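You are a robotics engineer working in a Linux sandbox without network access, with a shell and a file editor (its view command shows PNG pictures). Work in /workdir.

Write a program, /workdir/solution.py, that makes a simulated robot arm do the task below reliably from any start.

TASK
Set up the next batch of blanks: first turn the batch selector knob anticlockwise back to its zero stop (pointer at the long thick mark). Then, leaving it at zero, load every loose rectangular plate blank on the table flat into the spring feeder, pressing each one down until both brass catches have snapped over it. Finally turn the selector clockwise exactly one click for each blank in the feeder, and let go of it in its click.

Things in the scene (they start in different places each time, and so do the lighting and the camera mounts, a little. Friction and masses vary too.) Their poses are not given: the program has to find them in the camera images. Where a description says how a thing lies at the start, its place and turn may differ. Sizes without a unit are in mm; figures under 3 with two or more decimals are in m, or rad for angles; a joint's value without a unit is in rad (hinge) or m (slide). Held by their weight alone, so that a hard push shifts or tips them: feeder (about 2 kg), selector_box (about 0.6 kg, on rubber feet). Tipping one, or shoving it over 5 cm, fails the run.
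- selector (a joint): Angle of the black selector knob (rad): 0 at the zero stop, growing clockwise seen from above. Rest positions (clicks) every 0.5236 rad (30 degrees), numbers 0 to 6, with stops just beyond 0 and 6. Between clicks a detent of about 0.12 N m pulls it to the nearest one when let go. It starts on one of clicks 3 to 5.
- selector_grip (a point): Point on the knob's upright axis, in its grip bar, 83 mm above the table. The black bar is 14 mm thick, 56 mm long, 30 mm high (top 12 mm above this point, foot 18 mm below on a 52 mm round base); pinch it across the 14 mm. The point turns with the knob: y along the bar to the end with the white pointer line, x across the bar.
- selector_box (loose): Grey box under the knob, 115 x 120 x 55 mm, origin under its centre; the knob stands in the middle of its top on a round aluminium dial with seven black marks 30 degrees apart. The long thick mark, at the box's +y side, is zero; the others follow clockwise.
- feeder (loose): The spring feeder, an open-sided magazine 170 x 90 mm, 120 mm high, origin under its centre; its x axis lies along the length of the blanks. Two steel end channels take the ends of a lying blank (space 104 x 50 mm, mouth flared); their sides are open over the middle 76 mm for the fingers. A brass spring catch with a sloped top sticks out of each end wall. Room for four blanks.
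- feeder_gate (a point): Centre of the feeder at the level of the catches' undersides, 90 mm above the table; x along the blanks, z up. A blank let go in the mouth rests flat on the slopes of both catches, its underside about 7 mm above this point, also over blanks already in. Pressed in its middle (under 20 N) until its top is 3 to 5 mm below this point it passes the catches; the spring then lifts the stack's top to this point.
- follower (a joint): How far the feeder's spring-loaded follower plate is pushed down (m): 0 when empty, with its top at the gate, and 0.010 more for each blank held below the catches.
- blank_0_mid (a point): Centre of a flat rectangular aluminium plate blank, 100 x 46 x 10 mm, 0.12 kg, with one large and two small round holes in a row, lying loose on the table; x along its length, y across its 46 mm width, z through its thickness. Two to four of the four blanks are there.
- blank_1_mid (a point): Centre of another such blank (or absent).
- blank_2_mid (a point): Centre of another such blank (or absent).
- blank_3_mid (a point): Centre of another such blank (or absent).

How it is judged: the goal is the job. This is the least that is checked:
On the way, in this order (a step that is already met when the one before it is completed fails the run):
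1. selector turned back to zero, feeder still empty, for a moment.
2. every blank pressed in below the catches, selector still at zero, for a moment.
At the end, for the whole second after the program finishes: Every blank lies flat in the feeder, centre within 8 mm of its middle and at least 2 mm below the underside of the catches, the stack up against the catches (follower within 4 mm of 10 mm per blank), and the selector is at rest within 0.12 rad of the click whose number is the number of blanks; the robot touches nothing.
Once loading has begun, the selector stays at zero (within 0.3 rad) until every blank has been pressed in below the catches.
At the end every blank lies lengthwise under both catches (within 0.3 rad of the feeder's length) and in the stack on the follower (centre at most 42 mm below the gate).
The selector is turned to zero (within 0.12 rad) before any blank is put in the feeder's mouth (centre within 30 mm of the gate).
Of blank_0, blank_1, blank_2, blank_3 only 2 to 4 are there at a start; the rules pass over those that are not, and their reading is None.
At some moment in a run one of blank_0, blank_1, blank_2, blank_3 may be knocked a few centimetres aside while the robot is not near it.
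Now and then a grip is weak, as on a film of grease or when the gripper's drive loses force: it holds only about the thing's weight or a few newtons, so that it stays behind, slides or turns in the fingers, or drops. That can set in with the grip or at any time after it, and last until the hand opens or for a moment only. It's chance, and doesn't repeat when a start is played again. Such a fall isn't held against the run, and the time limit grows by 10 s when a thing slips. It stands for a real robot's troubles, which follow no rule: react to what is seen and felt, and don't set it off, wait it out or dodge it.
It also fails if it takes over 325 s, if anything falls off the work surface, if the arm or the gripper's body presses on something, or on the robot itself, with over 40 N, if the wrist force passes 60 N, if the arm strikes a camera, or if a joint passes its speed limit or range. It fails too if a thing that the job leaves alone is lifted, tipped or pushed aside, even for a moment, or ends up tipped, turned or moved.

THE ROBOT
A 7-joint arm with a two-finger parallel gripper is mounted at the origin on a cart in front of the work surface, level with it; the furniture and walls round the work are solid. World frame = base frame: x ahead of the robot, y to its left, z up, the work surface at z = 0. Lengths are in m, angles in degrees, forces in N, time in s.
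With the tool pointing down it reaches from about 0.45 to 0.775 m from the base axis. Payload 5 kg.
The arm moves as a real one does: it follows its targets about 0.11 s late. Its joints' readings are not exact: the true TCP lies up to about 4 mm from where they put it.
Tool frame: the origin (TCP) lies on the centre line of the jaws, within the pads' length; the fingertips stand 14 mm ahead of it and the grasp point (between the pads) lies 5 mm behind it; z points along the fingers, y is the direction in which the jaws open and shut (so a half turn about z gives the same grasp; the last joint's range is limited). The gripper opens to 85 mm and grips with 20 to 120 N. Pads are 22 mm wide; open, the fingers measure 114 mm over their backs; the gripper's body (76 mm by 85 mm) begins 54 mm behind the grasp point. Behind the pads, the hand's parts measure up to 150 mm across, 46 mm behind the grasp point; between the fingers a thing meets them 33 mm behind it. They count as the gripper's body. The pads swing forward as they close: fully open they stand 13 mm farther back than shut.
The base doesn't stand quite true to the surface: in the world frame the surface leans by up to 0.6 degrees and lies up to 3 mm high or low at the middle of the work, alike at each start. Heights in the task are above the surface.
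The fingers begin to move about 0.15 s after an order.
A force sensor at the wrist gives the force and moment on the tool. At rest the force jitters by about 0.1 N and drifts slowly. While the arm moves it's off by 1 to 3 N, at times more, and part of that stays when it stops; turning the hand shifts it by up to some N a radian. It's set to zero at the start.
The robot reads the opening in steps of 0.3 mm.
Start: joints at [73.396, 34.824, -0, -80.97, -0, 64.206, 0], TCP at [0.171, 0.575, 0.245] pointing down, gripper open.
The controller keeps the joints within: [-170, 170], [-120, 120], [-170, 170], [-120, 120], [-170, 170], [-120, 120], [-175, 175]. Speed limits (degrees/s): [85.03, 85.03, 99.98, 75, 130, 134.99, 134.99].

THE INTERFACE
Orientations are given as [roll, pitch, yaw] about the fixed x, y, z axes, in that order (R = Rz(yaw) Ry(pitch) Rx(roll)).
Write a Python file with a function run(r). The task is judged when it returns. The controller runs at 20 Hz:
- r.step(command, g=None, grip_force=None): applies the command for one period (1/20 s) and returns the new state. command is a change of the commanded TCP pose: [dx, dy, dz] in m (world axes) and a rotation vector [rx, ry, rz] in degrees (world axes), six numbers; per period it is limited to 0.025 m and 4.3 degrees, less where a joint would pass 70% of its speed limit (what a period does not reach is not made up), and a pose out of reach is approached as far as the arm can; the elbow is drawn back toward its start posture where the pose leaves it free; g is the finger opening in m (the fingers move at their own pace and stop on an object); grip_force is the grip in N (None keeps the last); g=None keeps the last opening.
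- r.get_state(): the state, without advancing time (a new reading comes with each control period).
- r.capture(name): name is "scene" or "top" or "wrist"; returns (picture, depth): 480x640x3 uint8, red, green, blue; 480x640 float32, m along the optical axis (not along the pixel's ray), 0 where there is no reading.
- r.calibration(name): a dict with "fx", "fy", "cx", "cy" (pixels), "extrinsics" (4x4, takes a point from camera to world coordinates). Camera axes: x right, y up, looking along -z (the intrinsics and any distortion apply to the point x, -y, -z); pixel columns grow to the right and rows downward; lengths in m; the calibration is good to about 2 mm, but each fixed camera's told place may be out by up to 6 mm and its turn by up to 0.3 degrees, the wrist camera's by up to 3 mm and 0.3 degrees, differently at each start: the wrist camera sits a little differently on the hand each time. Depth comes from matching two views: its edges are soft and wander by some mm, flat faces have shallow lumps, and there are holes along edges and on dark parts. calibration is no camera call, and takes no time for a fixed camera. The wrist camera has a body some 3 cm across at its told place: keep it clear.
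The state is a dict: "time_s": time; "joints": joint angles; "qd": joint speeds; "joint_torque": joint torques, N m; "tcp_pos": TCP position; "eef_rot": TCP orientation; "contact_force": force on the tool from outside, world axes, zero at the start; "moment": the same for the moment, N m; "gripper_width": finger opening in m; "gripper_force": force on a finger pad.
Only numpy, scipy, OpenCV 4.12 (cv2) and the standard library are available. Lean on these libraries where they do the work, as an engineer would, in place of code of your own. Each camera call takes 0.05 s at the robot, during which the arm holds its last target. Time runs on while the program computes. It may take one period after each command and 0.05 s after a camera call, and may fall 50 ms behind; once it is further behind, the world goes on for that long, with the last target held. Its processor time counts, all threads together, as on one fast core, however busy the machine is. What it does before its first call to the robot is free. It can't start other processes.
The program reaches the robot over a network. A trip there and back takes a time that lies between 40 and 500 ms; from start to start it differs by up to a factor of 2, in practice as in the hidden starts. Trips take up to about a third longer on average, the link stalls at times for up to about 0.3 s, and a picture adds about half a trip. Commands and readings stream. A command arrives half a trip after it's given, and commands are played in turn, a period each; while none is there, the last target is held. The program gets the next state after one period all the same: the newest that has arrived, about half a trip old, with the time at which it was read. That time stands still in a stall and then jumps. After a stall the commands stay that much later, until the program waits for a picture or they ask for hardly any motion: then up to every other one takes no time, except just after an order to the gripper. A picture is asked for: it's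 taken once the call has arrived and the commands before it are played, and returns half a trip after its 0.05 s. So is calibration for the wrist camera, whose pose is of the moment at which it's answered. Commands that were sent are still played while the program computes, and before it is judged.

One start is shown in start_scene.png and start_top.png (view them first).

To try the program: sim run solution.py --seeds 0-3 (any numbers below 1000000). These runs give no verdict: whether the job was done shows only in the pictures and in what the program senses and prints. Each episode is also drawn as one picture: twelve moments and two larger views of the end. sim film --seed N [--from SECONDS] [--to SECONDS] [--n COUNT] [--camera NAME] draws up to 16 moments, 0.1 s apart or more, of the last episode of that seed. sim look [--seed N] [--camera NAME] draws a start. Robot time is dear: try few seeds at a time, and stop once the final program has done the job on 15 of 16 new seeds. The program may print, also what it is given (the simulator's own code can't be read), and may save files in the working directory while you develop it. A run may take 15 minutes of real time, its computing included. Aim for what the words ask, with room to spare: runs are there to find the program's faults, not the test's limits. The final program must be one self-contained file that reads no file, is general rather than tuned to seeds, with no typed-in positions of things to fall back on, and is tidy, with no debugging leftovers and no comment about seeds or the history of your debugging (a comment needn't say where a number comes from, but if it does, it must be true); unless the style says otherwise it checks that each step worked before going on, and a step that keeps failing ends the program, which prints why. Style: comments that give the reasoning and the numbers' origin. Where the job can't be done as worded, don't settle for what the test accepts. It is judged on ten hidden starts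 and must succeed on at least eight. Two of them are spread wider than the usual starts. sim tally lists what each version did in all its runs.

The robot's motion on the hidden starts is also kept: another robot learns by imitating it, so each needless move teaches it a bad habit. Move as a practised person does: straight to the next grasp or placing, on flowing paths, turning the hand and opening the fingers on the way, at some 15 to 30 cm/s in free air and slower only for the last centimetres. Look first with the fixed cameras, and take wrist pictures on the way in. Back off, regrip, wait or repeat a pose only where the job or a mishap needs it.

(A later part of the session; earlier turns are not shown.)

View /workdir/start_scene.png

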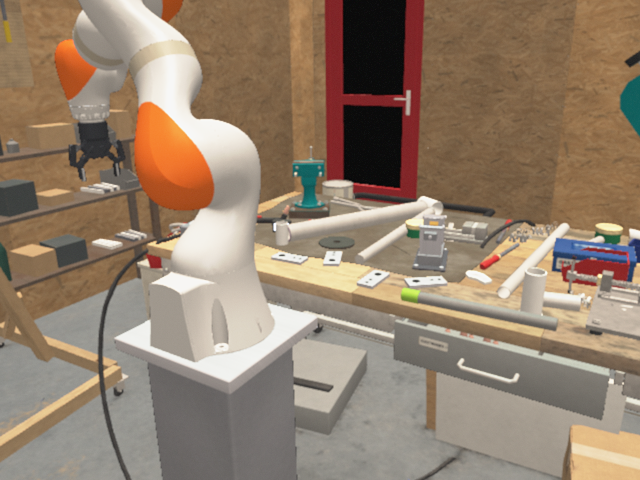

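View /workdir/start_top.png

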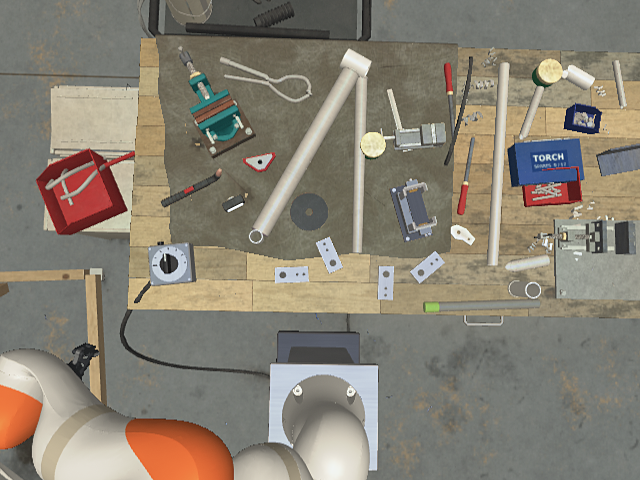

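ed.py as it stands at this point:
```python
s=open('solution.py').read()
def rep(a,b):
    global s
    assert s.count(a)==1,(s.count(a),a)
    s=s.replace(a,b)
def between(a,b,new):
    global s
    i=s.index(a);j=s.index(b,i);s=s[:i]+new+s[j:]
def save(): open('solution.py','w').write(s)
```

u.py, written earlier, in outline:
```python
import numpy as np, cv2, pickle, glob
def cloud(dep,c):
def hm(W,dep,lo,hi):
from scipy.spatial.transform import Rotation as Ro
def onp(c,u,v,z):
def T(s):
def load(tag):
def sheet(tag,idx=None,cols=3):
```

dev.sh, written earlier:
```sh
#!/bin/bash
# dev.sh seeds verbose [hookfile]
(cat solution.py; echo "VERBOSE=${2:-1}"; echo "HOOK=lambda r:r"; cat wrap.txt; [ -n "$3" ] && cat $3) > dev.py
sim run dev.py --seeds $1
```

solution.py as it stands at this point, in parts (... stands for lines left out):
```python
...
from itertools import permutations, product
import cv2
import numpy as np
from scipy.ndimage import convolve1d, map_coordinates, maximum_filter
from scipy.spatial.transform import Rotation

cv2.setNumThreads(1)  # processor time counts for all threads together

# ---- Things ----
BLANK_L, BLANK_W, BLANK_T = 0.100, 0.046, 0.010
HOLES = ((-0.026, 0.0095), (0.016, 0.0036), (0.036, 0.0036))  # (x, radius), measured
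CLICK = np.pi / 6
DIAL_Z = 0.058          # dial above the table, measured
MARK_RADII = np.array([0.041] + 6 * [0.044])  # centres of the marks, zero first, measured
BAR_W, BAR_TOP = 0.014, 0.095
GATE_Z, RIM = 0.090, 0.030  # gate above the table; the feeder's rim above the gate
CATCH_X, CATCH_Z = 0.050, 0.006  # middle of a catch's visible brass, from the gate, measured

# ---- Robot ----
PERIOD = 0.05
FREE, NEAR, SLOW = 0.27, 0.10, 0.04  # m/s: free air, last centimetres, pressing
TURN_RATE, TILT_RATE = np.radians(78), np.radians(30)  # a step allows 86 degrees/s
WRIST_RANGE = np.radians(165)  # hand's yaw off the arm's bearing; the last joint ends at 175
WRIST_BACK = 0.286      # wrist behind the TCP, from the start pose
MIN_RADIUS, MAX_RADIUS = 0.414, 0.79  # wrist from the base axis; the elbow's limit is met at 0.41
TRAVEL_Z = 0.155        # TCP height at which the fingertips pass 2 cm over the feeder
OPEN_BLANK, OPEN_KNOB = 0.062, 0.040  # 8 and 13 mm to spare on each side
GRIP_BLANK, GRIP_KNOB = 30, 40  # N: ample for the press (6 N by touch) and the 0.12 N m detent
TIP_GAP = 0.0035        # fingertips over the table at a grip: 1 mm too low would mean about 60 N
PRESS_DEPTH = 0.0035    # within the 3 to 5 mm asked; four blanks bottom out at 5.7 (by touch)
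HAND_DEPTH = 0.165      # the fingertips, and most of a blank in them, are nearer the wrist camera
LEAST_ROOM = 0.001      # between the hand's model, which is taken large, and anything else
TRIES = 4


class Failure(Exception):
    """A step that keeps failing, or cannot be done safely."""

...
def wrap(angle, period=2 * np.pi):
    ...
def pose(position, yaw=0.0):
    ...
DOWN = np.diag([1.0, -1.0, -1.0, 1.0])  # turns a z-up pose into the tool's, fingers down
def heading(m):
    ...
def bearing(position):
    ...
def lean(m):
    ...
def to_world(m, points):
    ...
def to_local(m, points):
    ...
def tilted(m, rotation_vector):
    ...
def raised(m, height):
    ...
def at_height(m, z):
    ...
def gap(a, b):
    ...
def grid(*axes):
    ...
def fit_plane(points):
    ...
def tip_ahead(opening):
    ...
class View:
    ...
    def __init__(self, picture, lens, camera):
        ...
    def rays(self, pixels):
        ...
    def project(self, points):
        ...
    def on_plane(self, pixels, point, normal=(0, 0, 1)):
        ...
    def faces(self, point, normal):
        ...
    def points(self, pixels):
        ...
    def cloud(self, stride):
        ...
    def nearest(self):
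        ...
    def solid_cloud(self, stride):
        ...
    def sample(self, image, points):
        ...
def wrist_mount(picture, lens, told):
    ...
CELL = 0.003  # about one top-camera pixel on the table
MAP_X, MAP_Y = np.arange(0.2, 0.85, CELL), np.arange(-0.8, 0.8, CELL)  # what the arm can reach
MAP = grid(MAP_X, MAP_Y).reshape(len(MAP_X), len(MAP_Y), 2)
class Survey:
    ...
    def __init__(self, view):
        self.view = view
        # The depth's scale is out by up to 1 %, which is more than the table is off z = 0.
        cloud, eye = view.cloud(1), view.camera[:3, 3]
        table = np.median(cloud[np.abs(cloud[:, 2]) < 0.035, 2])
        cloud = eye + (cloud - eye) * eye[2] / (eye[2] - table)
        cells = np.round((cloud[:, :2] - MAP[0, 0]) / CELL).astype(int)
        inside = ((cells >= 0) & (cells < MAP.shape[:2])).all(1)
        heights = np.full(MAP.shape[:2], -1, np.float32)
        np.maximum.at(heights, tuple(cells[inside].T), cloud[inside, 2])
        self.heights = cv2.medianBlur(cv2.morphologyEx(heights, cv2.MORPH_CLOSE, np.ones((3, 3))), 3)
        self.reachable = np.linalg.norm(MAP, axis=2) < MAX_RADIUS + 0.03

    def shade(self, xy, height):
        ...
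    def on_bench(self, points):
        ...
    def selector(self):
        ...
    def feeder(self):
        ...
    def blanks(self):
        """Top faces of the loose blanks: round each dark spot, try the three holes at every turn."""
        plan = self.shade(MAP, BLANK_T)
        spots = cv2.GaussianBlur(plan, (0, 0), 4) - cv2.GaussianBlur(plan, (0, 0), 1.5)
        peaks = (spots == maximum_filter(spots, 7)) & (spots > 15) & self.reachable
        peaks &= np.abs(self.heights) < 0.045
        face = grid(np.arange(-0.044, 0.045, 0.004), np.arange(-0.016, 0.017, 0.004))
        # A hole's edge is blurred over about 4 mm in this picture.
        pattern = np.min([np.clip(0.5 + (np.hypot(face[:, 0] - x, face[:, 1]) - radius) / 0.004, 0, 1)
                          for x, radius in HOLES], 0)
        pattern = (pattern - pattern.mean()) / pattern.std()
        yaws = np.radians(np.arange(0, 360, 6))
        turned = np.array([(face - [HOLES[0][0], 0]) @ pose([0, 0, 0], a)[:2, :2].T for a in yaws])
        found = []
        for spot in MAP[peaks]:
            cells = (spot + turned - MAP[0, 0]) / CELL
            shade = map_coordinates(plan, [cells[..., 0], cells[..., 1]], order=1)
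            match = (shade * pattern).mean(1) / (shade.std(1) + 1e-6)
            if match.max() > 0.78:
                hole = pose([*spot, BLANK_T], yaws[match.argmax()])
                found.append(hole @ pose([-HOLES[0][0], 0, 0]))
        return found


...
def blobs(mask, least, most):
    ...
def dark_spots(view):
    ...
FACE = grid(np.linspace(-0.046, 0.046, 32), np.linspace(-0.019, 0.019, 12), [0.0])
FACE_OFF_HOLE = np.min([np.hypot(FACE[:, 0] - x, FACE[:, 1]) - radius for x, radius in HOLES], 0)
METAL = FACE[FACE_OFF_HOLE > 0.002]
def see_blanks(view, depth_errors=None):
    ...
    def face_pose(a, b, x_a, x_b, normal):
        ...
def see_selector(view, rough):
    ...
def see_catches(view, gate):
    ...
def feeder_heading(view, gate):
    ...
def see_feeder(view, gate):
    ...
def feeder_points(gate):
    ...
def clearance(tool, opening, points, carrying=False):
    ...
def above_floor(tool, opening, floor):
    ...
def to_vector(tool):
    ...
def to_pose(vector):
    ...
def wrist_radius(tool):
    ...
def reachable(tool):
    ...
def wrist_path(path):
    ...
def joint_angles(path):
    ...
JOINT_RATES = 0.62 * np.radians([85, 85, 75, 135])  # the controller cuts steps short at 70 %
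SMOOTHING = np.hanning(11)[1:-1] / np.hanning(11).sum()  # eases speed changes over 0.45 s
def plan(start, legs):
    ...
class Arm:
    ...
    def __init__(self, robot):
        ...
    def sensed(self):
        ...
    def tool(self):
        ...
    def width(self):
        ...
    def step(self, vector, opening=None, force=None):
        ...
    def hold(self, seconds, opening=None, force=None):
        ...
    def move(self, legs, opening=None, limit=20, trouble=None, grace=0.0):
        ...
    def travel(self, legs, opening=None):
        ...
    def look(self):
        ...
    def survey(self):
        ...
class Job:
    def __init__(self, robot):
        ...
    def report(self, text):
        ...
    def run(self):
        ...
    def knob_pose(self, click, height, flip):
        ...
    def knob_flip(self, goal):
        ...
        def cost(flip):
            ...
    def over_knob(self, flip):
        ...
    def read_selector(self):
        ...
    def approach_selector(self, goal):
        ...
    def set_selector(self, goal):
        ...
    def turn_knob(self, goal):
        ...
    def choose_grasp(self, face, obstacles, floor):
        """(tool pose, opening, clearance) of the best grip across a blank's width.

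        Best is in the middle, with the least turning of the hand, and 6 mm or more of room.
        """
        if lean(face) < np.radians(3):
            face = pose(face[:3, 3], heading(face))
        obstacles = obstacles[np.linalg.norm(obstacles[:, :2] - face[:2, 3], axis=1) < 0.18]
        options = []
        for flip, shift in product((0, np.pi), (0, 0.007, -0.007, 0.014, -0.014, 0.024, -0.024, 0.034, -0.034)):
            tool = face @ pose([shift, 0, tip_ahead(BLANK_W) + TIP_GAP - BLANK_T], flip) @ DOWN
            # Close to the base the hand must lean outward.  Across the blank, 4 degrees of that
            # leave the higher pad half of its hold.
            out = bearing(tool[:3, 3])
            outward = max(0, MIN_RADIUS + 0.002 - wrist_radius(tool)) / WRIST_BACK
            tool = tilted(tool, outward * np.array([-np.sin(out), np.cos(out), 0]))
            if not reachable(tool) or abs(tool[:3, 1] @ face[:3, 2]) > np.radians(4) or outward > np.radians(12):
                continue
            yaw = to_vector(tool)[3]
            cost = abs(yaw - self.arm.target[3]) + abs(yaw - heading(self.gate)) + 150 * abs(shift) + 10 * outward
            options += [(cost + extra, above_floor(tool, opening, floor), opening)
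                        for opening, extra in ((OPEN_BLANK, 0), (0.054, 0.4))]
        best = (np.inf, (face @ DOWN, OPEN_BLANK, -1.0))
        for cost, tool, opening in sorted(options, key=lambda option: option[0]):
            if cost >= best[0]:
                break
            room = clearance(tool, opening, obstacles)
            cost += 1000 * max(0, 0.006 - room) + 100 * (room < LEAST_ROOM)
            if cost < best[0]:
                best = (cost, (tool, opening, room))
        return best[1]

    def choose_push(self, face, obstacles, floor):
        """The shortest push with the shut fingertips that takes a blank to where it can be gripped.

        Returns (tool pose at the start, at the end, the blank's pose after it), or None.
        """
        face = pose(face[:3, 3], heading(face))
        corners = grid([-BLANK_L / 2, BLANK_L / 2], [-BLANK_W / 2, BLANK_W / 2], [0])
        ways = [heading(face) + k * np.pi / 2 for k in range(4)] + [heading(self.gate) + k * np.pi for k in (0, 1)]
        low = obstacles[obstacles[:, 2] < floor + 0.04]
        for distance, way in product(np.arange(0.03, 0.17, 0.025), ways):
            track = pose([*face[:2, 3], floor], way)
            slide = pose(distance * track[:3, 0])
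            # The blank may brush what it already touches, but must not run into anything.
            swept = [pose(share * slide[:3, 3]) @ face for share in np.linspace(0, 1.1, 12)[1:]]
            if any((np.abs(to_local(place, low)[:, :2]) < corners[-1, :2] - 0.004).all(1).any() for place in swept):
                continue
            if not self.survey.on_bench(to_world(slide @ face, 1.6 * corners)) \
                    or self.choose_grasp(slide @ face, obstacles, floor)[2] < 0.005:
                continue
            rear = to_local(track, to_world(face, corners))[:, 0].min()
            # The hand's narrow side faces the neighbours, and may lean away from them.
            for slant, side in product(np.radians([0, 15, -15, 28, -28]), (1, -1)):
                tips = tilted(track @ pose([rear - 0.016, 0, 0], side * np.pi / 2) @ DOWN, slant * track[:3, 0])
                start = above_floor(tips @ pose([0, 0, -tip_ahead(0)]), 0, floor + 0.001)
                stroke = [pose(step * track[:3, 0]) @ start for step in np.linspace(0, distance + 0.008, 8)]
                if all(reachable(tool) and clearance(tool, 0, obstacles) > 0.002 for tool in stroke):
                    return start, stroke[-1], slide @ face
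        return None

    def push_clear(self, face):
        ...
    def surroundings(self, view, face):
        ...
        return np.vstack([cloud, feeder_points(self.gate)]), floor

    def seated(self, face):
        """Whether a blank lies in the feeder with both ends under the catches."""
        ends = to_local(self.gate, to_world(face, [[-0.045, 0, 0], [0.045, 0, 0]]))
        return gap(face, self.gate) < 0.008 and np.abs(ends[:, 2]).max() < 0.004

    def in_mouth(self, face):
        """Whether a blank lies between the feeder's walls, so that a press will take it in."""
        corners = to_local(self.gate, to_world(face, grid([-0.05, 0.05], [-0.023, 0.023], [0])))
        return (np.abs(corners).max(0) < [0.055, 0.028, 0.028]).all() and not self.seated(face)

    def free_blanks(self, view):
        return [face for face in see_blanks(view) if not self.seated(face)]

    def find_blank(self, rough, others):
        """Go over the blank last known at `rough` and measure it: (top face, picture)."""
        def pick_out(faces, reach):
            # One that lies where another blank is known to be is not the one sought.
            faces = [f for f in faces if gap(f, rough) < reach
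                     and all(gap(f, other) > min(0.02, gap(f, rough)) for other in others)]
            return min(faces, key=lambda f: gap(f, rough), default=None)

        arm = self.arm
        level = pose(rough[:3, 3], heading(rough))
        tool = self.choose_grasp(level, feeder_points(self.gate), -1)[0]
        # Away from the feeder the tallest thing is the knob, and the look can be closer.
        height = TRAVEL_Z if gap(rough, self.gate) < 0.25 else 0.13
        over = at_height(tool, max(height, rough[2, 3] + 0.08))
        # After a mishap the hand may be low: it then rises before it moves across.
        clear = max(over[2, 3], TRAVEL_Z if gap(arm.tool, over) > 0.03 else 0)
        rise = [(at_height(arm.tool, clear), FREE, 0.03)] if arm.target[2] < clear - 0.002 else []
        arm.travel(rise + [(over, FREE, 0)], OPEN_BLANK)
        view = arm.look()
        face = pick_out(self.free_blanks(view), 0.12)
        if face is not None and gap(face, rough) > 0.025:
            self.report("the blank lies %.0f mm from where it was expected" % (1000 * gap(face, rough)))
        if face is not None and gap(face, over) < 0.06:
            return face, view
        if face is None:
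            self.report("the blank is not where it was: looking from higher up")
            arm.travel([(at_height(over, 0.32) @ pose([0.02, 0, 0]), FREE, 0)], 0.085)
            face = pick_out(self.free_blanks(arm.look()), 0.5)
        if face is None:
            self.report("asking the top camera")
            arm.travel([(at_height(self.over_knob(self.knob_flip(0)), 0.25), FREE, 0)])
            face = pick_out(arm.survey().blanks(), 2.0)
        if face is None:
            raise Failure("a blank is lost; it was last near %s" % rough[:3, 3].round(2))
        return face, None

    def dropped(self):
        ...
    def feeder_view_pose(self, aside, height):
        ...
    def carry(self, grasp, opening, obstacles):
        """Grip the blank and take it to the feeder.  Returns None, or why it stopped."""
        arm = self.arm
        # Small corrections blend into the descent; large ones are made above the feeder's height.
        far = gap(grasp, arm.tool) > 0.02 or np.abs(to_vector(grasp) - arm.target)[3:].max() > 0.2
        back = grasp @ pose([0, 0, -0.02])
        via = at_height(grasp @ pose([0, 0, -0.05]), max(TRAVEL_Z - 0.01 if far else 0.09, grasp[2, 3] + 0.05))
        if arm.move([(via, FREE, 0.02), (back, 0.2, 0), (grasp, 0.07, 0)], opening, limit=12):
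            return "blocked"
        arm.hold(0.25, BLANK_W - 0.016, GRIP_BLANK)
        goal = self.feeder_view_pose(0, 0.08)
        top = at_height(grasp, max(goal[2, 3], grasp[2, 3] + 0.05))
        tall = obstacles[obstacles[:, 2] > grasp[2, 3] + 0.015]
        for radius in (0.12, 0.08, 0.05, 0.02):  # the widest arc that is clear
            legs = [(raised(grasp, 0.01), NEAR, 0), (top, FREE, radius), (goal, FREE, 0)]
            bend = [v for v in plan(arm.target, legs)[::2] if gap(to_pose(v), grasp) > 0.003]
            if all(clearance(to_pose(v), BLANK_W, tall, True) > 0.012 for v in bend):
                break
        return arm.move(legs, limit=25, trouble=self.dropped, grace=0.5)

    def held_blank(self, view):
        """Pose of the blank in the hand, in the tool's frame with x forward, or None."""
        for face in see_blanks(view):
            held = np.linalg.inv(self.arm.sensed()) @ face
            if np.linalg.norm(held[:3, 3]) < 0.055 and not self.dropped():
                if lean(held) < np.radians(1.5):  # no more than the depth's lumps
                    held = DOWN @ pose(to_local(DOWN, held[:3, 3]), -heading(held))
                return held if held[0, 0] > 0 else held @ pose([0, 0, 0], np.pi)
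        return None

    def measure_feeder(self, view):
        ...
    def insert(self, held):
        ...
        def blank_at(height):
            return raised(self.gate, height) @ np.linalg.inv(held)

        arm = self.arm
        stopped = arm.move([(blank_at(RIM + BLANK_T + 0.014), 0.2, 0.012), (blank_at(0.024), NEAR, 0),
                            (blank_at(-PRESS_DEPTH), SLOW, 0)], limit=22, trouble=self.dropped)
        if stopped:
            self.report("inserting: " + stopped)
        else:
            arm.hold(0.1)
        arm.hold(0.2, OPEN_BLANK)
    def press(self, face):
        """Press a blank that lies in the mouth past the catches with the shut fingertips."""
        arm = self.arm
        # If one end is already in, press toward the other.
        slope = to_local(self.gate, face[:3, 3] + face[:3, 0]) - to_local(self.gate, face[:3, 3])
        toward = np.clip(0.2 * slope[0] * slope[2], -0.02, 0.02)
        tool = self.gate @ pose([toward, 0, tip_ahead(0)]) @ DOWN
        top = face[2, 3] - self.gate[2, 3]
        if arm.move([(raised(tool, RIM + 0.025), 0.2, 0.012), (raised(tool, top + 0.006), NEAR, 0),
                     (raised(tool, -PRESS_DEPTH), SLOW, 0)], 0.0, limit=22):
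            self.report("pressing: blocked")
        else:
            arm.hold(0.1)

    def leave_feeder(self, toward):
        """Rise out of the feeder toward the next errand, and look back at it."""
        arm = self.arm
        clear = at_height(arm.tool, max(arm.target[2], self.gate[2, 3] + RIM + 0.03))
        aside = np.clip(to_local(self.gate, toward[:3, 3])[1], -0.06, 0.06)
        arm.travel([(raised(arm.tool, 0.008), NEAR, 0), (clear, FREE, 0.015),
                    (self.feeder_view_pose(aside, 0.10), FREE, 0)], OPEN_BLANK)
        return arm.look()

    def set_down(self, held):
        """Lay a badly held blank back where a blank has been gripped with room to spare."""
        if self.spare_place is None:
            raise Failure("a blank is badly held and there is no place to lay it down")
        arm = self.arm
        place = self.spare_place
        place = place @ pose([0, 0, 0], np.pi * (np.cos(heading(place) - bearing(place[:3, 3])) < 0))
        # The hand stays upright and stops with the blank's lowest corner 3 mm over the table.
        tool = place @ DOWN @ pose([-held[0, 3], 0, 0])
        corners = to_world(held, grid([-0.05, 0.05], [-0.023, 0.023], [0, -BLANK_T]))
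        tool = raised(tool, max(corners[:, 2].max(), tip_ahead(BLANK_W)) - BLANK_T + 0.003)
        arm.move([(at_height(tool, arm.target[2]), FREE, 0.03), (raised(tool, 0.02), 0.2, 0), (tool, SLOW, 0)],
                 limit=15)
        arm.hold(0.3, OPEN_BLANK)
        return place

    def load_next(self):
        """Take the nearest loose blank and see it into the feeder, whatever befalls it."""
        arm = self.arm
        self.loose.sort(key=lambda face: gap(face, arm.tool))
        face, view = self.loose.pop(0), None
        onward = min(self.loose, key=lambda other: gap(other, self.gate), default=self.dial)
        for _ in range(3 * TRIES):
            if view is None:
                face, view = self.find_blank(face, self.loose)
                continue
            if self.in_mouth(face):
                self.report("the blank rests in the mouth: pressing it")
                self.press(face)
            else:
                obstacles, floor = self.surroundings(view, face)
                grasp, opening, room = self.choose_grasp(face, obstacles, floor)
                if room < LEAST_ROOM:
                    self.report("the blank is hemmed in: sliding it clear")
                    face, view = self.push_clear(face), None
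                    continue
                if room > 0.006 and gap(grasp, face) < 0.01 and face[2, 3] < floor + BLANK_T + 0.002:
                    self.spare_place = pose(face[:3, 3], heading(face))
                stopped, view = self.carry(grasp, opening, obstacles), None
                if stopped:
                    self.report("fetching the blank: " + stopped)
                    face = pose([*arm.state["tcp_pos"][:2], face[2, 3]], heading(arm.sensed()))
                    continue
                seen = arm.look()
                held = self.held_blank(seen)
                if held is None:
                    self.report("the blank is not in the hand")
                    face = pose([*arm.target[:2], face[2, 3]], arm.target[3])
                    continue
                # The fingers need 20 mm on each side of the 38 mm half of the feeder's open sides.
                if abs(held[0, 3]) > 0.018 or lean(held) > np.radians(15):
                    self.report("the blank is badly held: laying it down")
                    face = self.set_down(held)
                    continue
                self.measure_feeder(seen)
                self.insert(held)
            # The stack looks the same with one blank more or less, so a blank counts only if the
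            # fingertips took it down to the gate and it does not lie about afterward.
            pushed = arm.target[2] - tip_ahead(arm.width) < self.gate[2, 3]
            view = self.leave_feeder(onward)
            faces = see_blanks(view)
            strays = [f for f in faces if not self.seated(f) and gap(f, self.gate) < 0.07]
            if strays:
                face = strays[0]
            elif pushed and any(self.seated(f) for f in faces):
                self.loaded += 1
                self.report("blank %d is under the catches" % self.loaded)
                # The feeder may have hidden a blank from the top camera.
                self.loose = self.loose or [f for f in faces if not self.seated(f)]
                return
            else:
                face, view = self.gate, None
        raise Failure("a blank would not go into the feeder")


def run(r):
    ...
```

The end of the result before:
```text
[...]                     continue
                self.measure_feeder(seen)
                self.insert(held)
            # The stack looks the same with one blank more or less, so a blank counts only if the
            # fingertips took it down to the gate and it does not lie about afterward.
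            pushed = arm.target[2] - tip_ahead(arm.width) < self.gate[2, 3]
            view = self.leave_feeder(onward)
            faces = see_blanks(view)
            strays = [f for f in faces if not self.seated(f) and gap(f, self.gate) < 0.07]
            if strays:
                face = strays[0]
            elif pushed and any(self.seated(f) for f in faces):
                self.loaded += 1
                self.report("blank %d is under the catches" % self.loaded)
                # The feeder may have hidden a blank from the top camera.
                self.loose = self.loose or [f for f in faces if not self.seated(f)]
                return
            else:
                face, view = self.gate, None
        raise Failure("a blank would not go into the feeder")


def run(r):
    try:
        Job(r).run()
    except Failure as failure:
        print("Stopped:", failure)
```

```bash
cd /workdir; python3 - <<'E'
from ed import *
import ed
between("    def in_mouth(self, face):","    def free_blanks",'''    def in_mouth(self, face):
        """Whether a blank lies lengthwise and below the rim, so that a press will take it in."""
        corners = to_local(self.gate, to_world(face, CORNERS))
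        return (gap(face, self.gate) < 0.02 and abs(wrap(heading(face) - heading(self.gate), np.pi)) < 0.17
                and np.abs(corners[:, 2]).max() < RIM - 0.002 and not self.seated(face))

    def look_for_blanks(self):
        """A wrist picture and the blanks in it.  If the feeder shows too, its pose is updated."""
        view = self.arm.look()
        faces = see_blanks(view)
        # A blank that lies on the catches or the rim would be mistaken for the top of the stack.
        covered = any(gap(face, self.gate) < 0.07 and to_world(face, CORNERS)[:, 2].max() > self.gate[2, 3] + 0.005
                      for face in faces)
        if gap(self.arm.tool, self.gate) < 0.12 and not covered:
            gate = see_feeder(view, self.gate)
            self.gate = self.gate if gate is None else gate
        return view, faces

''')
between("    def free_blanks","    def find_blank","")
rep("""            faces = [f for f in faces if gap(f, rough) < reach
""","""            faces = [f for f in faces if gap(f, rough) < reach and not self.seated(f)
""")
rep("""        view = arm.look()
        face = pick_out(self.free_blanks(view), 0.12)""","""        view, faces = self.look_for_blanks()
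        face = pick_out(faces, 0.12)""")
rep("pick_out(self.free_blanks(arm.look()), 0.5)","pick_out(see_blanks(arm.look()), 0.5)")
rep("""OPEN_BLANK)
        return arm.look()
""","""OPEN_BLANK)
""")
rep('"""Rise out of the feeder toward the next errand, and look back at it."""','"""Rise out of the feeder toward the next errand, to where it is still in view."""')
rep("""            view = self.leave_feeder(onward)
            faces = see_blanks(view)
""","""            self.leave_feeder(onward)
            view, faces = self.look_for_blanks()
""")
rep("CLICK = np.pi / 6\n","CORNERS = np.array([[x * BLANK_L / 2, y * BLANK_W / 2, 0] for x in (-1, 1) for y in (-1, 1)])\nCLICK = np.pi / 6\n")
rep("        corners = grid([-BLANK_L / 2, BLANK_L / 2], [-BLANK_W / 2, BLANK_W / 2], [0])\n","")
rep("corners[-1, :2] - 0.004","CORNERS[-1, :2] - 0.004");rep("1.6 * corners","1.6 * CORNERS");rep("to_world(face, corners))[:, 0]","to_world(face, CORNERS))[:, 0]")
between("        # If one end is already in, press","        top = face[2, 3]","""        # If one end is already in, press toward the higher one, 2 cm at most.
        middle = to_world(face, [np.clip(0.2 * face[2, 0], -0.02, 0.02), 0, 0])
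        tool = pose([*middle[:2], self.gate[2, 3] + tip_ahead(0)], heading(self.gate)) @ DOWN
""")
rep("top = face[2, 3] - self.gate[2, 3]","top = middle[2] - self.gate[2, 3]")
between("    def set_down(","    def load_next(",'''    def set_down(self, held):
        """Lay a badly held blank back where one has been gripped before.  Returns that place."""
        arm = self.arm
        # The hand stays upright and stops with the blank's lowest corner 3 mm over the table.  If
        # the camera cannot make the blank out, it may be hanging straight down.
        shift, hang = 0, 0.07
        if held is not None:
            shift, hang = held[0, 3], to_world(held, CORNERS - [0, 0, BLANK_T])[:, 2].max()
        tool = raised(self.spare_place @ DOWN @ pose([-shift, 0, 0]), max(hang, tip_ahead(0)) + 0.003)
        high = max(arm.target[2], self.gate[2, 3] + RIM + hang + 0.02)
        arm.move([(at_height(arm.tool, high), FREE, 0.01), (at_height(tool, high), FREE, 0.03),
                  (raised(tool, 0.02), 0.2, 0), (tool, SLOW, 0)], limit=15)
        arm.hold(0.3, OPEN_BLANK)
        return raised(self.spare_place, BLANK_T)

''')
between("                if room > 0.006 and gap(grasp","                stopped, view","""                if self.spare_place is None or (room > 0.006 and gap(grasp, face) < 0.01 and face[2, 3] < floor + 0.015):
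                    self.spare_place = pose([*face[:2, 3], floor], heading(grasp))
""")
between("                if held is None:\n                    self.report(\"the blank is not","                    self.report(\"the blank is badly","""                if self.dropped():
                    self.report("the blank is not in the hand")
                    face = pose([*arm.target[:2], face[2, 3]], arm.target[3])
                    continue
                if held is None or abs(held[0, 3]) > MAX_SHIFT or lean(held) > np.radians(15):
""")
rep(" < 0.055 and not self.dropped():"," < 0.055:")
rep("LEAST_ROOM = ","MAX_SHIFT = 0.018       # grip off a blank's middle at which the links still fit the open sides\nLEAST_ROOM = ")
rep("""        for flip, shift in product((0, np.pi), (0, 0.007, -0.007, 0.014, -0.014, 0.024, -0.024, 0.034, -0.034)):
""","""        # A blank gripped near an end has to be laid down again, and that needs a place for it.
        shifts = (0, 0.007, -0.007, 0.014, -0.014) + (() if self.spare_place is None else (0.025, -0.025, 0.035, -0.035))
        for flip, shift in product((0, np.pi), shifts):
""")
rep("best = (np.inf, (face @ DOWN, OPEN_BLANK, -1.0))","best = (np.inf, (pose(face[:3, 3], bearing(face[:3, 3])) @ DOWN, OPEN_BLANK, -1.0))")
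rep("""        # Small corrections blend into the descent; large ones are made above the feeder's height.
""","""        # Small corrections blend into the descent; large ones are made before it.
""")
rep("max(TRAVEL_Z - 0.01 if far else 0.09,","max(min(arm.target[2], TRAVEL_Z) - 0.01 if far else 0.09,")
rep("""        peaks &= np.abs(self.heights) < 0.045
""","""        # Only spots that the depth puts near the table: that leaves out the blanks in the feeder.
        places = np.c_[MAP[peaks], np.full(peaks.sum(), BLANK_T)]
        depth = self.view.sample(cv2.medianBlur(self.view.depth, 5), places)
        places = places[np.abs(self.scale * depth + to_local(self.view.camera, places)[:, 2]) < 0.035]
""")
rep("for spot in MAP[peaks]:","for spot in places[:, :2]:")
rep("""        cloud = eye + (cloud - eye) * eye[2] / (eye[2] - table)
""","""        self.scale = eye[2] / (eye[2] - table)
        cloud = eye + (cloud - eye) * self.scale
""")
save()
s=open('wrap.txt').read()
i=s.index("    _spy(Job,'leave_feeder'");j=s.index("\n",i)
s=s[:i]+"    _spy(Job,'look_for_blanks',lambda s,a,o:([_d(np.linalg.inv(s.gate)@f) for f in o[1] if gap(f,s.gate)<.15],_d(s.gate)))"+s[j:]
open('wrap.txt','w').write(s)
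E
cat > t4.py <<'E'
from u import *
import solution as S,time
np.set_printoptions(suppress=True,linewidth=170)
def d(m): return np.r_[m[:3,3]*1000,np.degrees([S.heading(m),S.lean(m)])].round(1)
for f in sorted(glob.glob('data/r*')):
    D=load(f[6:12]);print(f[6:12],[len(S.Survey(v).blanks()) for v,p in zip(D['V'],D['pics']) if p[0]=='top'],end='; ')
print()
for tag in ('435152','313355','757660'):
    D=load(tag);v=D['V'][-1];j=S.Job.__new__(S.Job);j.survey=S.Survey(D['V'][1]);j.gate=S.see_feeder(v,j.survey.feeder());j.spare_place=1
    if j.gate is None: j.gate=j.survey.feeder()
    j.arm=type('A',(),{'target':S.to_vector(T(D['pics'][-1][2]))})
    f=min(S.see_blanks(v),key=lambda f:S.gap(f,j.gate));t=time.process_time();ob=j.surroundings(v,f);p=j.choose_push(f,*ob)
    print(d(np.linalg.inv(j.gate)@f),j.choose_grasp(f,*ob)[2],p and [d(np.linalg.inv(j.gate)@x) for x in p],time.process_time()-t)
E
python3 t4.py
```

```text
168257 [3, 0]; 228572 [4, 0]; 253564 [4, 0]; 298316 [4]; 313355 [4]; 394547 [2, 0]; 414990 [3, 0]; 435152 [4]; 453792 [4, 0]; 559302 [2, 0]; 757660 [4]; 772032 [4, 0]; 791356 [3, 0]; 872485 [4, 0]; 941385 [4]; 980125 [4, 0]; 
[-45.   85.5 -79.7  23.3   0.1] 0.0006352187048739161 [array([ 14.2, 115. , -68.6, -66.7,  15. ]), array([-66.6,  80.1, -68.6, -66.7,  15. ]), array([-118.4,   53.8,  -79.7,   23.3,    0. ])] 0.1772089749999992
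[-26.   69.  -79.8   0.5   0.4] -0.01999030435472312 None 0.25259793300000055
[-20.   77.5 -79.6 178.    0.3] -0.016505249354828347 [array([-85.8,  83.4, -68.4,  88. ,  15. ]), array([ 52.1,  78.7, -68.4,  88. ,  15. ]), array([109.9,  73. , -79.6, 178. ,   0. ])] 0.27260773400000105
```

```bash
cd /workdir; (./dev.sh 27-28 0 drop.txt; ./dev.sh 31 0 drop.txt;  ./dev.sh 37 0 drop.txt) | grep -v drawn
```

```text
seed 27: ran (59.39 s, 0.62 s of it while the program computed)
  peaks (forces smoothed over 0.04 s; joint_speed as a share of its limit): {'wrist_N': 17.32, 'joint_speed': 0.62}
  printed:
      7.1 s  selector at click 0
       DROP at [-25.    0.2  80.    0.    0. ]
     13.3 s  inserting: slipped
     14.7 s  the blank rests in the mouth: pressing it
     17.3 s  blank 1 is under the catches
       DROP at [-58.9  -2.8  80.   -3.4   0. ]
     22.2 s  the blank is not in the hand
     23.1 s  the blank lies 36 mm from where it was expected
     23.1 s  the blank rests in the mouth: pressing it
     25.7 s  blank 2 is under the catches
       DROP at [-161.2 -142.6   26.3  -62.8    0. ]
     30.1 s  fetching the blank: slipped
     31.1 s  the blank lies 75 mm from where it was expected
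     38.6 s  blank 3 is under the catches
       DROP at [-80.7  41.   80.    5.3   0. ]
     43.5 s  fetching the blank: slipped
     44.3 s  the blank lies 33 mm from where it was expected
     50.6 s  blank 4 is under the catches
     58.0 s  selector at click 4
     58.0 s  done: 4 blanks loaded, selector at click 4
    tag 941385 
seed 28: stopped at 20.93 s: the force at the wrist passed 60 N (20.93 s, 0.62 s of it while the program computed)
  peaks (forces smoothed over 0.04 s; joint_speed as a share of its limit): {'wrist_N': 62.57, 'joint_speed': 0.56}
  printed:
      6.8 s  selector at click 0
       DROP at [-147.9  110.    80.    15.     0. ]
     12.7 s  fetching the blank: slipped
     13.5 s  the blank lies 74 mm from where it was expected
     14.5 s  the blank is hemmed in: sliding it clear
    line 673, in move
        self.step(back)
        ~~~~~~~~~^^^^^^
      File "/workdir/dev.py", line 1132, in _step
        _st(s,v,o,f);LOG.append((v.copy(),o,s.state))
        ~~~^^^^^^^^^
      File "/workdir/dev.py", line 647, in step
        self.state = self.robot.step([*(vector - self.target)[:3], *turn], opening, force)
                     ~~~~~~~~~~~~~~~^^^^^^^^^^^^^^^^^^^^^^^^^^^^^^^^^^^^^^^^^^^^^^^^^^^^^^
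      File "/workdir/dev.py", line 1168, in step
        return s.r.step(c,g,f)
               ~~~~~~~~^^^^^^^
    Over: ended
    
    tag 435152 
2 run
seed 31: ran (65.53 s, 0.57 s of it while the program computed)
  peaks (forces smoothed over 0.04 s; joint_speed as a share of its limit): {'wrist_N': 15.01, 'joint_speed': 0.62}
  printed:
      8.0 s  selector at click 0
       DROP at [-61.6  47.9  80.   16.    0. ]
     13.7 s  the blank is not in the hand
     14.6 s  the blank lies 27 mm from where it was expected
     20.9 s  blank 1 is under the catches
       DROP at [-164.5  -36.9   27.1   -1.7    0. ]
     24.9 s  fetching the blank: slipped
     25.8 s  the blank lies 61 mm from where it was expected
     32.2 s  blank 2 is under the catches
       DROP at [-82.3  41.9  80.    1.5   0. ]
     37.2 s  the blank is not in the hand
     43.4 s  blank 3 is under the catches
       DROP at [-157.9 -111.    78.7  -55.     0. ]
     48.3 s  fetching the blank: slipped
     49.2 s  the blank lies 76 mm from where it was expected
     56.5 s  blank 4 is under the catches
     64.1 s  selector at click 4
     64.1 s  done: 4 blanks loaded, selector at click 4
    tag 313355 
1 run
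seed 37: ran (16.76 s, 0.6 s of it while the program computed)
  peaks (forces smoothed over 0.04 s; joint_speed as a share of its limit): {'wrist_N': 12.46, 'joint_speed': 0.6}
  printed:
      6.8 s  selector at click 0
       DROP at [-69.7  95.4  80.    1.2   0. ]
     12.4 s  fetching the blank: slipped
     13.1 s  the blank lies 81 mm from where it was expected
     14.1 s  the blank is hemmed in: sliding it clear
    Stopped: no room for the fingers round the blank at [ 0.63 -0.22  0.01]
    tag 757660 
1 run
```

```bash
cd /workdir; wc -l solution.py; grep -n "^ *def \|^class " solution.py | awk -F'[ (]+' '{print $3,$2}' | sort | uniq -d; python3 -c "
from u import *
trace('435152',15.5,21,3)
ims=[]
for t,idx in (('435152',[-3,-2,-1]),('757660',[-2,-1,-1])):
    D=pickle.load(open('data/r%s.pkl'%t,'rb'));ims+=[D['pics'][i][1][0][...,::-1] for i in idx]
cv2.imwrite('m.png',np.vstack([np.hstack(ims[:3]),np.hstack(ims[3:])]))
"; sim film --seed 28 --from 16.5 --to 21 --n 12 --camera wrist
```

View /workdir/m.png

```text
1115 solution.py
__init__ def
15.78 [ 606.  -138.4  269.9] -2.2 [ 606.  -138.4  270. ] -2.2 [-0.5 -0.   0.1] [-0.   -0.02 -0.01] 85.0 0.0
15.93 [ 603.9 -138.3  267.5] 0.6 [ 605.9 -138.3  269.8] -2.0 [-0.1 -0.1  0. ] [-0.   -0.03 -0.01] 84.4 0.0
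16.07 [ 597.4 -138.   259.4] 9.5 [ 603.6 -138.2  267. ] 1.2 [ 0.1 -0.4  0.8] [-0.   -0.03 -0.02] 65.7 0.0
16.23 [ 588.9 -137.7  249. ] 21.2 [ 596.7 -138.   258.6] 10.6 [-0.2  0.4  1. ] [-0.   -0.02 -0.01] 42.2 0.0
16.38 [ 580.3 -137.3  238.4] 32.9 [ 589.1 -137.7  249.3] 20.8 [-0.6 -0.1  0.3] [-0.   -0.02 -0.01] 19.8 0.0
16.52 [ 571.7 -137.   227.9] 44.6 [ 580.6 -137.4  238.8] 32.4 [-0.  -0.3  0.4] [ 0.   -0.01 -0.01] 0.3 0.0
16.68 [ 563.1 -136.7  217.4] 56.3 [ 571.6 -137.   227.7] 44.7 [-0.3 -0.2 -0.2] [-0.   -0.   -0.01] 0.0 0.0
16.83 [ 554.5 -136.3  206.6] 68.0 [ 563.  -136.7  217.2] 56.4 [ 0.8 -0.   0.6] [ 0.    0.   -0.01] 0.0 0.0
16.98 [ 546.3 -136.   191.2] 79.2 [ 554.9 -136.4  206.9] 67.5 [-0.6  0.3  0.6] [-0. -0.  0.] 0.0 0.0
17.11 [ 541.1 -135.8  165.1] 86.3 [ 547.6 -136.1  193.5] 77.4 [-0.3  0.5  1.3] [-0.01  0.01  0.  ] 0.0 0.0
17.28 [ 540.1 -135.7  134.5] 87.7 [ 541.5 -135.8  167.8] 85.5 [0.  0.6 0.5] [-0.    0.03  0.  ] 0.0 0.0
17.43 [ 540.1 -135.7  104.4] 87.7 [ 540.4 -135.8  142.3] 87.4 [-0.4 -0.8  0.4] [-0.    0.01  0.  ] 0.0 0.0
17.58 [ 540.1 -135.7   74.5] 87.7 [ 540.3 -135.8  112.4] 87.7 [ 0.8  0.5 -0.2] [-0.    0.   -0.01] 0.0 0.0
17.73 [ 540.1 -135.7   48.5] 87.7 [ 540.2 -135.8   84. ] 87.7 [-0.2  0.1 -0.1] [0. 0. 0.] 0.0 0.0
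17.88 [ 540.1 -135.7   34.7] 87.7 [ 540.  -135.7   55. ] 87.7 [-0.5  0.1 -1. ] [-0.01  0.01 -0.  ] 0.0 0.0
18.02 [ 540.1 -135.7   28.2] 87.7 [ 540.  -135.7   38.5] 87.7 [-0.1 -0.2 -0.9] [-0.01  0.01  0.01] 0.0 0.0
18.18 [ 540.1 -135.7   22.6] 87.7 [ 540.  -135.7   29.8] 87.7 [ 0.4 -0.1  0. ] [0. 0. 0.] 0.0 0.0
18.32 [ 540.1 -135.7   19.6] 87.7 [ 540.  -135.7   24.3] 87.7 [0.2 0.1 0.1] [0. 0. 0.] 0.0 0.0
18.48 [ 540.1 -135.7   19.1] 87.7 [ 540.  -135.7   20.3] 87.7 [ 0.3 -0.1 -0.4] [-0.01  0.01 -0.  ] 0.0 0.0
18.63 [ 541.  -135.8   19.1] 87.7 [ 540.  -135.7   19.2] 87.7 [0.2 0.  0.1] [-0.    0.01 -0.01] 0.0 0.0
18.78 [ 546.4 -136.    19.1] 87.7 [ 540.7 -135.7   19.2] 87.7 [-0.  -0.   0.1] [-0.    0.02 -0.  ] 0.0 0.0
18.93 [ 555.1 -136.3   19.1] 87.7 [ 544.4 -135.9   19.1] 87.7 [-0.8 -0.5 -0.5] [-0.    0.02  0.  ] 0.0 0.0
19.08 [ 564.  -136.7   19.1] 87.7 [ 552.7 -136.2   19.1] 87.7 [-0.2 -0.1 -0.1] [-0.01  0.04  0.  ] -0.0 0.1
19.23 [ 573.  -137.1   19.1] 87.7 [ 561.7 -136.6   19.2] 87.7 [-0.1 -0.5 -0.2] [-0.    0.06 -0.  ] -0.0 0.1
19.38 [ 582.  -137.4   19.1] 87.7 [ 570.2 -136.9   19.2] 87.7 [-0.3 -0.4 -0.8] [-0.    0.06  0.  ] -0.0 0.1
19.53 [ 591.  -137.8   19.1] 87.7 [ 579.7 -137.3   19.1] 87.7 [-0.7  0.  -0.7] [-0.    0.06 -0.  ] -0.0 0.1
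19.68 [ 600.  -138.1   19.1] 87.7 [ 588.6 -137.6   19.1] 87.7 [-0.6  0.2 -0.8] [-0.    0.06 -0.  ] -0.0 0.1
19.83 [ 609.  -138.5   19.1] 87.7 [ 597.6 -138.    19.1] 87.7 [-0.2  0.1 -0.4] [ 0.    0.06 -0.  ] -0.0 0.1
19.98 [ 618.  -138.9   19.1] 87.7 [ 606.6 -138.4   19.1] 87.7 [-0.1 -0.  -0.8] [-0.    0.06 -0.  ] -0.0 0.1
20.13 [ 627.  -139.2   19.1] 87.7 [ 615.6 -138.7   19.1] 87.7 [0. 0. 0.] [-0.    0.06 -0.  ] -0.0 0.1
20.28 [ 636.  -139.6   19.1] 87.7 [ 624.7 -139.1   19.2] 87.7 [ 0.3  0.1 -0.4] [-0.    0.06  0.  ] -0.0 0.1
20.43 [ 645.  -140.    19.1] 87.7 [ 633.1 -139.4   19.1] 87.7 [-0.6  0.3 -0.1] [0.   0.06 0.  ] -0.0 0.1
20.58 [ 654.  -140.3   19.1] 87.7 [ 642.6 -139.8   19.2] 87.7 [ 0.3 -0.1 -0.2] [0.01 0.06 0.  ] -0.0 0.1
20.73 [ 663.  -140.7   19.1] 87.7 [ 651.1 -140.2   19.2] 87.7 [-0.9 -0.2  0.3] [-0.    0.06  0.  ] -0.0 0.1
20.88 [ 671.6 -141.    19.1] 87.7 [ 658.6 -140.7   18.8] 87.7 [-44.2  -0.2  26.9] [0.01 9.38 0.05] -0.0 22.3
picture: /workdir/pics/part_2_28.png
```

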